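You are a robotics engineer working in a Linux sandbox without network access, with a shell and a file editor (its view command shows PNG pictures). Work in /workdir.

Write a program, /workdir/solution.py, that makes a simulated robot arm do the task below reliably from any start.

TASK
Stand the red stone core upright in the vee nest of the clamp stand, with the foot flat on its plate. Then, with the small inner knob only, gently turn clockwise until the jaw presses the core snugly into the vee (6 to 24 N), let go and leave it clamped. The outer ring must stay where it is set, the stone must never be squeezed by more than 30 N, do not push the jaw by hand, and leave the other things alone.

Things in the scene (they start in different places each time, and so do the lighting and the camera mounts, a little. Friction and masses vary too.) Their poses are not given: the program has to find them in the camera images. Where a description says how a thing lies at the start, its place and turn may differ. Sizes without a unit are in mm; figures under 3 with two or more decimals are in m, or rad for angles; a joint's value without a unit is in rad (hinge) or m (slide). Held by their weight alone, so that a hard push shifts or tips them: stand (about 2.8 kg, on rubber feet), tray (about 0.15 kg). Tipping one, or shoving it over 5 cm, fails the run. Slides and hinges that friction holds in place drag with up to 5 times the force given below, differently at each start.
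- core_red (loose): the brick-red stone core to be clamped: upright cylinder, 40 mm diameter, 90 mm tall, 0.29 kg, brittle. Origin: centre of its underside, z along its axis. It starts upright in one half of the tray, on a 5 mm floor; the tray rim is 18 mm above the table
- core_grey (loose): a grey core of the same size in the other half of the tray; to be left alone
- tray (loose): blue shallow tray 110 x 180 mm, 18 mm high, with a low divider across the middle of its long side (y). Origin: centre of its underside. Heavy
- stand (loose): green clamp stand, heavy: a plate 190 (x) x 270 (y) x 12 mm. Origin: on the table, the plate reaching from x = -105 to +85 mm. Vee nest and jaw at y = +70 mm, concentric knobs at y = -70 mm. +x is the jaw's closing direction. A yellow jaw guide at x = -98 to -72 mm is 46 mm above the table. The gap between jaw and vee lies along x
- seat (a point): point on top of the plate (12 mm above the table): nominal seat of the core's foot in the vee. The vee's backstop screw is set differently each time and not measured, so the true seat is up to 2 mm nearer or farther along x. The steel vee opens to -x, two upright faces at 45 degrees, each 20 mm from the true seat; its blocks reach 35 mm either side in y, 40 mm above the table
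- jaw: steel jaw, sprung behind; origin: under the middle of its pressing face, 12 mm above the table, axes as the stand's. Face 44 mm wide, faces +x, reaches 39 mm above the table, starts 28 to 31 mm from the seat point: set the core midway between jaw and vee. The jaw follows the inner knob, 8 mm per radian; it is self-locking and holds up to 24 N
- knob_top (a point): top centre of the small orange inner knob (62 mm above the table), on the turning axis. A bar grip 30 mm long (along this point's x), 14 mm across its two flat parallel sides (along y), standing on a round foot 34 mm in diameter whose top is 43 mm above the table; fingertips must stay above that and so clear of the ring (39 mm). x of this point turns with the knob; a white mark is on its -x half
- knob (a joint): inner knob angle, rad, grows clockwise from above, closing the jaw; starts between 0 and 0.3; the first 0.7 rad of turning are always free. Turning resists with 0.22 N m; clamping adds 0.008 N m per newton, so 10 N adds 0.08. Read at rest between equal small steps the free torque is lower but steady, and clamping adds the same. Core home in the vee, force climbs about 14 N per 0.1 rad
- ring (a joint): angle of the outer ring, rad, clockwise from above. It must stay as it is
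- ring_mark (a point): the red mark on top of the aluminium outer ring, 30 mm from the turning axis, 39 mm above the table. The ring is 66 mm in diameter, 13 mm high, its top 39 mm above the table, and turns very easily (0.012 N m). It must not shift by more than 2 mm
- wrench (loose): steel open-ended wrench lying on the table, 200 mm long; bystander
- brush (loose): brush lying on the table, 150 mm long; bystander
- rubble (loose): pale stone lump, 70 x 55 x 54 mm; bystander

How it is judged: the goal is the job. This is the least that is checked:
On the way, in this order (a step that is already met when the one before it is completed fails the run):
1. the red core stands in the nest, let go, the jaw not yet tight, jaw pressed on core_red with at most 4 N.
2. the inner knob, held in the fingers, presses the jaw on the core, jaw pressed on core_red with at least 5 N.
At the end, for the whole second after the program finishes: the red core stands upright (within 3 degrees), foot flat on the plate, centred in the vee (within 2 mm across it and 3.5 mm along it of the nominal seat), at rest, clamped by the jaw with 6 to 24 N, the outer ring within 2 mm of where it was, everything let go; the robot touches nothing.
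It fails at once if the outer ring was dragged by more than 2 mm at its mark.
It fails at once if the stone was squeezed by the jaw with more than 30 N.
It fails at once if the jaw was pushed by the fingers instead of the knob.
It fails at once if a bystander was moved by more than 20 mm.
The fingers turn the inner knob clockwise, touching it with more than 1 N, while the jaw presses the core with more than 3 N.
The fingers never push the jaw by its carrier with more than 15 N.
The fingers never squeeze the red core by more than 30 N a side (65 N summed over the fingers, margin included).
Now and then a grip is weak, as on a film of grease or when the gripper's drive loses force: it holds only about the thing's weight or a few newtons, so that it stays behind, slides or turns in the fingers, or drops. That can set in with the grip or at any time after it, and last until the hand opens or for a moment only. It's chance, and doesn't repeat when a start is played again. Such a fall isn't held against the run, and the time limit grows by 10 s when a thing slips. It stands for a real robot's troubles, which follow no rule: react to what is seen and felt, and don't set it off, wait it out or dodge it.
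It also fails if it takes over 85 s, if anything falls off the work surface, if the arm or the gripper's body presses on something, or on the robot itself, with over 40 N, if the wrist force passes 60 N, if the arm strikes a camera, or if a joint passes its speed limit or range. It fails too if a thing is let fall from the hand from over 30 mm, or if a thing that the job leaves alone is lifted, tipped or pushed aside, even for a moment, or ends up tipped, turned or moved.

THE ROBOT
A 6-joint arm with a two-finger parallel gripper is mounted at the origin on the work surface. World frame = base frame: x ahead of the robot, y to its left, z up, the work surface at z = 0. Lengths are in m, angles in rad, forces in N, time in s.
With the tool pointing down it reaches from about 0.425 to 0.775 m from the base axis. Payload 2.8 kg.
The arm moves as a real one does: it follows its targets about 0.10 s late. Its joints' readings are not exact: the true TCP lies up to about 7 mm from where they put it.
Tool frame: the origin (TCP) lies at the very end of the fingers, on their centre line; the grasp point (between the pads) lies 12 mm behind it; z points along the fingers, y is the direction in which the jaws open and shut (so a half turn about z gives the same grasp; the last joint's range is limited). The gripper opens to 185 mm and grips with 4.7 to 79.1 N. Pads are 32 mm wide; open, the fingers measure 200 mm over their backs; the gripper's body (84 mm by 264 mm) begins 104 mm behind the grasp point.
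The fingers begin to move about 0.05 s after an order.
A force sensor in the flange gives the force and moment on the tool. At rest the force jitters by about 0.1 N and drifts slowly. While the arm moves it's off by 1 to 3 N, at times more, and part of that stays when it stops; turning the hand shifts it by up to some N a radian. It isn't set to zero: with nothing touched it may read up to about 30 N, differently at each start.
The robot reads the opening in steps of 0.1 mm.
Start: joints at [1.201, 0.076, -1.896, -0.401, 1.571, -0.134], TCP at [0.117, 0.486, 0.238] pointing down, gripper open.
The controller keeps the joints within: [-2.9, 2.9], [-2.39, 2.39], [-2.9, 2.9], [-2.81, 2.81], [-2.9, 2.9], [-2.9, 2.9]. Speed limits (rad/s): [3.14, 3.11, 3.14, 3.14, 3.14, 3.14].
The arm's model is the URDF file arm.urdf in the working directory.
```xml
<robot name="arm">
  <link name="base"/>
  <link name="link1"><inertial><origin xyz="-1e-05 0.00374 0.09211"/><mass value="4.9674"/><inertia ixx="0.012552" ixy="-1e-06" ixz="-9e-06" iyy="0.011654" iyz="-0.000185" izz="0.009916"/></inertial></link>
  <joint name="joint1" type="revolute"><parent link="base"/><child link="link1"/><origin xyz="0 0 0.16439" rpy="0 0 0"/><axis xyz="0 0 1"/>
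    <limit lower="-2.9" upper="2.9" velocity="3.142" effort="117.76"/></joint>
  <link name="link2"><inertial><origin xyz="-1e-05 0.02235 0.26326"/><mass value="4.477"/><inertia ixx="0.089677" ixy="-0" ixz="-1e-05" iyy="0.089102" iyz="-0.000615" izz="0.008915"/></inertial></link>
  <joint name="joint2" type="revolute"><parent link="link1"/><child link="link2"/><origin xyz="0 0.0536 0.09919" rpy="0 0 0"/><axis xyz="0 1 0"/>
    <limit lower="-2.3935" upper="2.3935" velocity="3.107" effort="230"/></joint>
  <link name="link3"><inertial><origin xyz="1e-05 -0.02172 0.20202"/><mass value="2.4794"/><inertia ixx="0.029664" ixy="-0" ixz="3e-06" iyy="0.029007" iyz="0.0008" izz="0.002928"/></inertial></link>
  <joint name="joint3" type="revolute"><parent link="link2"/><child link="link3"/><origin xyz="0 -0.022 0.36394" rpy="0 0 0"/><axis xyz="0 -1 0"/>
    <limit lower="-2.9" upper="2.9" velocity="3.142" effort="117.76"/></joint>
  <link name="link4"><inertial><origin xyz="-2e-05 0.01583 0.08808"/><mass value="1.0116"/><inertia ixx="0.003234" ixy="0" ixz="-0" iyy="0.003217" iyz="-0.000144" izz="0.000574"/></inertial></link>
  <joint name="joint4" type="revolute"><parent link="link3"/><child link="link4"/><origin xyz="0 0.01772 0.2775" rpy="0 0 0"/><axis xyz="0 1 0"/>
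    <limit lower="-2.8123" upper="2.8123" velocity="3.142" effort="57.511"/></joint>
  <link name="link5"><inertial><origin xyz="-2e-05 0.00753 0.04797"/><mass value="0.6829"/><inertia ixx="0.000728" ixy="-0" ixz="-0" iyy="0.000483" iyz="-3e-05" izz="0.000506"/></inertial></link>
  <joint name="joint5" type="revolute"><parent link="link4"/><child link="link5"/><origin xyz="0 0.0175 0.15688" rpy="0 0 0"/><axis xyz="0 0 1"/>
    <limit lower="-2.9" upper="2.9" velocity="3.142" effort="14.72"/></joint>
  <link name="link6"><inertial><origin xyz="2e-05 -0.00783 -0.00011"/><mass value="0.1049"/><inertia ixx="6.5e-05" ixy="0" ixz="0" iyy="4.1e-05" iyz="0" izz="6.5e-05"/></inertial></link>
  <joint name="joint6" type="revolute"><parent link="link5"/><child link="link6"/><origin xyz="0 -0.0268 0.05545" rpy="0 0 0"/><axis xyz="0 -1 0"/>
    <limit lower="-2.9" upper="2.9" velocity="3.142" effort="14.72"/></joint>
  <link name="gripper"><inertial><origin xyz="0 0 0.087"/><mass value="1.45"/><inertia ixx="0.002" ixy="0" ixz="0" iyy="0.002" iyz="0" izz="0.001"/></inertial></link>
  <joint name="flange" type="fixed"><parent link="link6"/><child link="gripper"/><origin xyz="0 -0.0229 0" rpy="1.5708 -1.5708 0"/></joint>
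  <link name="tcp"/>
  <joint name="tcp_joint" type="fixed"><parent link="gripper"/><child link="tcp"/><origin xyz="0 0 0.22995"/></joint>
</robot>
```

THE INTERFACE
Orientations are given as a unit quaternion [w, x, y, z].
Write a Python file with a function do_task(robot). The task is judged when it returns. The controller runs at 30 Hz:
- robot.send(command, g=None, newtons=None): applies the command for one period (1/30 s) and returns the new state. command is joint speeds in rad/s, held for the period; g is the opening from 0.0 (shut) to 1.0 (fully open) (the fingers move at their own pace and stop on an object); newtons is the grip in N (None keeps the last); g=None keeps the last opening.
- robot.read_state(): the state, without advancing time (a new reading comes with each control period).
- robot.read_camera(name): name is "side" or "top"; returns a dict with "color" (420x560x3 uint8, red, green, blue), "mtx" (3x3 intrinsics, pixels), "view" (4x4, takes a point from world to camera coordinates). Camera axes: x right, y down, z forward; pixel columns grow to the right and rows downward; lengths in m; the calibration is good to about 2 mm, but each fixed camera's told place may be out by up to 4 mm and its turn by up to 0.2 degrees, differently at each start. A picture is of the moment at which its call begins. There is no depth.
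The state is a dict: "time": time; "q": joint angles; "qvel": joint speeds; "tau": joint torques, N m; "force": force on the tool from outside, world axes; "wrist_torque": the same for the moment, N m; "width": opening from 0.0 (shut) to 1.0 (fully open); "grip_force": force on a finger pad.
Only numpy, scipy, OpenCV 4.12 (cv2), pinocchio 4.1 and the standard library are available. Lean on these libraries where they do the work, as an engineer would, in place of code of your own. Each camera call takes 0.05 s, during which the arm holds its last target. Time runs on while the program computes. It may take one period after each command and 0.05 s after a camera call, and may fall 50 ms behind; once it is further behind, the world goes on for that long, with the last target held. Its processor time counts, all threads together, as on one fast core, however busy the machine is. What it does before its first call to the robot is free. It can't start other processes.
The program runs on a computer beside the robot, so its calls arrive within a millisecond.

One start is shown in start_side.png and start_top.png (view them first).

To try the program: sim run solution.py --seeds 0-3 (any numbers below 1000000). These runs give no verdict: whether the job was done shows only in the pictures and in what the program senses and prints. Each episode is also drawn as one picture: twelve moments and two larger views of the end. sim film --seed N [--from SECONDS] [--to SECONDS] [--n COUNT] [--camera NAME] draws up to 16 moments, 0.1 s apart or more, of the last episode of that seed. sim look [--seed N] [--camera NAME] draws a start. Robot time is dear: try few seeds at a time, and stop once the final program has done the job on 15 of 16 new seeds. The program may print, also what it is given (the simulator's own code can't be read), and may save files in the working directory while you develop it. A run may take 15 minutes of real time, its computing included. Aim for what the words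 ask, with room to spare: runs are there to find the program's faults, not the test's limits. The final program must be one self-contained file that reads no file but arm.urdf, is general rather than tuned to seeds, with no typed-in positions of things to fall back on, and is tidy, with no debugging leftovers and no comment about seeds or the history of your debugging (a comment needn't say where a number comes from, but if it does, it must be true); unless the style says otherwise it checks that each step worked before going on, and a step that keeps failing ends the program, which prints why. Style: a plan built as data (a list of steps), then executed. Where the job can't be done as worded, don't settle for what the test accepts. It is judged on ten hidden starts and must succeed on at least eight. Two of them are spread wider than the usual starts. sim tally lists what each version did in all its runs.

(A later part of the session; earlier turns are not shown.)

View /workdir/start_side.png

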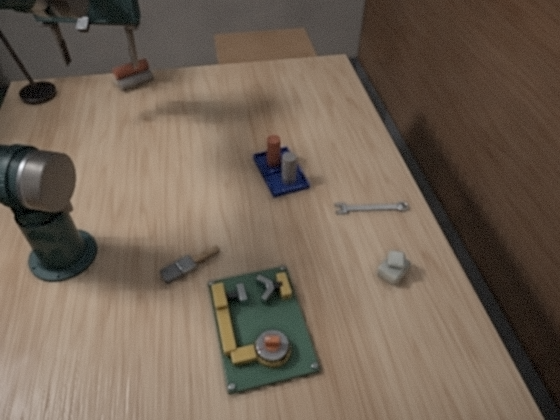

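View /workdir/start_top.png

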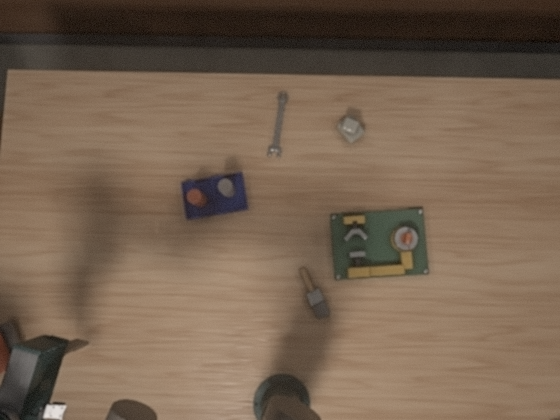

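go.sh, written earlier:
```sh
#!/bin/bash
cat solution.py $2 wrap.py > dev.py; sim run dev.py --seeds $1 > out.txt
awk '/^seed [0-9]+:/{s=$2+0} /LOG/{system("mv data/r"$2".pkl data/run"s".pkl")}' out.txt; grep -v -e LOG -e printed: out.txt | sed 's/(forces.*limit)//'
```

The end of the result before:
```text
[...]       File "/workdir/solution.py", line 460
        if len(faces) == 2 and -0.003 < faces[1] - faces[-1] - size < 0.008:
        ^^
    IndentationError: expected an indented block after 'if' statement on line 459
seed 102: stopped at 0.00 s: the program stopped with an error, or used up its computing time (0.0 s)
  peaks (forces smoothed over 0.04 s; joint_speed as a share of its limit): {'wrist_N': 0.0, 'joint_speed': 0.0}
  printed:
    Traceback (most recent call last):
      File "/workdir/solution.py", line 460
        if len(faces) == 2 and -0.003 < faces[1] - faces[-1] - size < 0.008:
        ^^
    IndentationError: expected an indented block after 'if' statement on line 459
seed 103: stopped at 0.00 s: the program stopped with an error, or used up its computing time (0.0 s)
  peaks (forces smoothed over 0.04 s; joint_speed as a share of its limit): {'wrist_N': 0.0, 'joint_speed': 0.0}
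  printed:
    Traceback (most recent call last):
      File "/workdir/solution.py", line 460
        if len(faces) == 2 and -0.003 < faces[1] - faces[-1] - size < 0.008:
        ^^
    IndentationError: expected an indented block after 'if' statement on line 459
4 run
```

```bash
cd /workdir; sed -i '/^        if len(faces) == 2:$/d' solution.py; python3 -m py_compile solution.py && cat > per.py <<'E'

def do_task(robot):
    job=Job(robot); survey(job)
    class Rp:
        def __init__(s): s.l=list(robot.pics)
        def read_camera(s,n): return s.l.pop(0)[2]
    r=Rp();top=Picture(r,'top');side=Picture(r,'side',job.side_offset)
    print('R',job.stand.origin.round(2),round(job.stand.yaw,2),job.tray.local(job.core[:2]).round(3),job.side_offset.round(1),np.round([overhang(p,core_blob(p,job.stand),job.core) for p in(top,side)],1),len(core_blob(top,job.stand)),len(route(job.core[:2],job.stand.world(MIDWAY),job.tall_things)))
E
./go.sh 20-59 per.py | grep -v -e peaks -e ': ran' -e drawn
```

```text
    R [0.5  0.17] 0.02 [-0.006  0.043] [0.5 0.4] [-0.4  0.3] 187 2
    R [ 0.54 -0.27] -0.25 [-0.006  0.045] [-2.   3.4] [-0.7  0.5] 172 2
    R [0.6 0.1] 0.09 [ 0.003 -0.045] [-0.6 -0.4] [-0.3  0.1] 236 3
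    R [ 0.62 -0.25] -0.23 [ 0.011 -0.037] [-1.8  0.3] [0.4 1.4] 192 1
    R [0.64 0.12] 0.0 [-0.006  0.043] [1.4 2.8] [-0.1 -0.2] 175 2
    R [ 0.56 -0.08] -0.2 [-0.004 -0.04 ] [ 1.4 -1.6] [-0.5 -0.5] 175 1
    R [ 0.51 -0.27] 0.13 [-0.018 -0.044] [2.1 0.4] [-0.9 -0.3] 146 1
    R [0.61 0.08] -0.1 [0.016 0.048] [-2.4 -0. ] [ 0.5 -0.5] 166 2
    R [ 0.5  -0.03] -0.28 [0.01 0.04] [0.5 0.8] [ 0.8 -0.7] 267 2
    R [ 0.58 -0.14] -0.05 [0.015 0.054] [-0.5  0.7] [ 1.5 -0.8] 247 1
    R [ 0.52 -0.19] 0.06 [0.003 0.039] [ 1.4 -0.1] [-1.5 -0.3] 149 3
    R [0.48 0.27] -0.02 [-0.009 -0.049] [-3.8  0.7] [0.3 0.7] 199 3
    R [0.48 0.32] -0.11 [-0.    0.04] [ 1.  -0.3] [-0.4 -2.1] 170 2
    R [0.62 0.24] -0.15 [0.001 0.04 ] [-0.5  1. ] [-1.2 -1.1] 172 2
    R [ 0.58 -0.1 ] 0.21 [-0.003 -0.047] [ 0.2 -1.4] [-1.8 -1.1] 132 1
    R [0.48 0.24] 0.27 [0.01  0.051] [-0.6  0.9] [-1.7 -0.9] 153 2
    R [ 0.48 -0.16] 0.26 [ 0.016 -0.046] [-0.6 -1.5] [-1.1 -0.7] 147 1
    R [0.44 0.27] 0.12 [-0.013  0.043] [-1.2 -0. ] [ 0.4 -1. ] 179 2
    R [ 0.53 -0.18] 0.08 [0.018 0.044] [-0.6 -1.3] [ 1.2 -0.5] 248 2
    R [0.47 0.25] -0.12 [ 0.005 -0.041] [0.7 0.6] [-0.9  0.2] 172 3
    R [0.6 0.2] -0.26 [ 0.018 -0.044] [ 3.3 -2.4] [-2.5 -0.7] 103 3
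    R [ 0.55 -0.21] 0.2 [ 0.001 -0.042] [1.8 2. ] [-0.9  1. ] 201 1
    R [ 0.56 -0.22] 0.12 [ 0.012 -0.048] [-0.5 -1.7] [-0.8 -0.8] 139 1
    R [ 0.55 -0.21] 0.21 [0.02 0.05] [2.  1.6] [-1.  -0.1] 175 2
    R [ 0.58 -0.24] 0.09 [-0.014  0.039] [-0.4  2. ] [ 0.2 -1.4] 200 2
    R [ 0.5  -0.26] 0.19 [-0.001  0.048] [-3.9 -1.9] [-0.7 -0.1] 164 2
    R [ 0.6 -0.2] 0.07 [-0.009 -0.038] [-1.1 -1.3] [0.2 0.8] 142 1
    R [ 0.47 -0.12] -0.24 [0.003 0.048] [-1.7  2. ] [-0.4 -0.6] 198 2
    R [ 0.59 -0.21] 0.12 [-0.007  0.04 ] [-1.9 -1.9] [-1.4 -1. ] 162 3
    R [ 0.6  -0.21] 0.07 [0.022 0.044] [ 1.5 -0.3] [-1.2 -1.2] 172 3
    R [ 0.57 -0.06] 0.28 [-0.007  0.054] [ 0.5 -0.6] [0.7 0.1] 269 2
    R [0.49 0.07] -0.17 [-0.012 -0.048] [-1.8  1.2] [ 0.6 -0. ] 211 3
    R [0.48 0.15] -0.3 [-0.014  0.045] [ 1.6 -1.2] [ 0.1 -0.1] 193 1
    R [0.54 0.18] 0.26 [-0.009 -0.053] [ 1.2 -0.8] [-0.8  1.1] 165 3
    R [0.47 0.14] 0.05 [-0.011 -0.049] [-1.1 -0.6] [-0.9  2.4] 176 3
    R [0.48 0.2 ] -0.16 [-0.001  0.042] [ 1.2 -0.9] [0.2 0.2] 189 1
    R [ 0.61 -0.18] 0.14 [-0.01  0.05] [-1.4 -0.9] [0.5 0.3] 210 3
    R [ 0.6 -0.2] -0.1 [ 0.018 -0.048] [-0.2  0.2] [ 1.3 -0.2] 261 1
    R [0.62 0.1 ] -0.17 [0.012 0.042] [-0.4 -0.3] [-0.2  0.2] 193 2
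    R [0.58 0.22] -0.08 [ 0.003 -0.052] [ 0.1 -0.8] [-0.2  0.5] 179 3
40 run
```

```bash
cd /workdir; sim run solution.py --seeds 100-107 | sed 's/(forces.*limit)//' | grep -v printed:
```

```text
seed 100: ran (56.67 s)
  peaks : {'wrist_N': 13.26, 'joint_speed': 0.61}
    The core is seen [-0.4 -2.3] mm from its place.
    The jaw presses with about 15 N.
    The core is seen [-0.9 -0.2] mm from its place.
    Done: the core is clamped in the vee.
seed 101: ran (55.63 s)
  peaks : {'wrist_N': 18.88, 'joint_speed': 0.61}
    The core is seen [-0.1  1.7] mm from its place.
    The jaw presses with about 16 N.
    The core is seen [3.5 2.7] mm from its place.
    Done: the core is clamped in the vee.
seed 102: ran (53.0 s)
  peaks : {'wrist_N': 13.25, 'joint_speed': 0.62}
    The core is seen [0.7 0.9] mm from its place.
    The jaw presses with about 14 N.
    The core is seen [0.2 0.3] mm from its place.
    Done: the core is clamped in the vee.
seed 103: ran (53.77 s)
  peaks : {'wrist_N': 14.49, 'joint_speed': 0.63}
    The core is seen [ 1.5 -1.6] mm from its place.
    The jaw presses with about 14 N.
    The core is seen [-1.6 -0.8] mm from its place.
    Done: the core is clamped in the vee.
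seed 104: ran (59.23 s)
  peaks : {'wrist_N': 13.82, 'joint_speed': 0.61}
    The core is seen [-0.9 -0.5] mm from its place.
    The jaw presses with about 18 N.
    The core is seen [1.6 0.6] mm from its place.
    Done: the core is clamped in the vee.
seed 105: ran (56.33 s)
  peaks : {'wrist_N': 13.13, 'joint_speed': 0.63}
    The core is seen [-0.  1.] mm from its place.
    The jaw presses with about 15 N.
    The core is seen [-0.  -0.2] mm from its place.
    Done: the core is clamped in the vee.
seed 106: ran (53.43 s)
  peaks : {'wrist_N': 13.32, 'joint_speed': 0.61}
    The core is seen [ 0.9 -2.9] mm from its place.
    The jaw presses with about 16 N.
    The core is seen [ 1.  -2.7] mm from its place.
    Done: the core is clamped in the vee.
seed 107: ran (57.8 s)
  peaks : {'wrist_N': 12.43, 'joint_speed': 0.61}
    The core is seen [-0.1 -1.3] mm from its place.
    The jaw presses with about 15 N.
    The core is seen [ 0.5 -0.6] mm from its place.
    Done: the core is clamped in the vee.
seed 100 drawn, picture: /workdir/pics/film_89_100.png
seed 101 drawn, picture: /workdir/pics/film_89_101.png
seed 102 drawn, picture: /workdir/pics/film_89_102.png
seed 103 drawn, picture: /workdir/pics/film_89_103.png
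seed 104 drawn, picture: /workdir/pics/film_89_104.png
seed 105 drawn, picture: /workdir/pics/film_89_105.png
seed 106 drawn, picture: /workdir/pics/film_89_106.png
seed 107 drawn, picture: /workdir/pics/film_89_107.png
8 run
```

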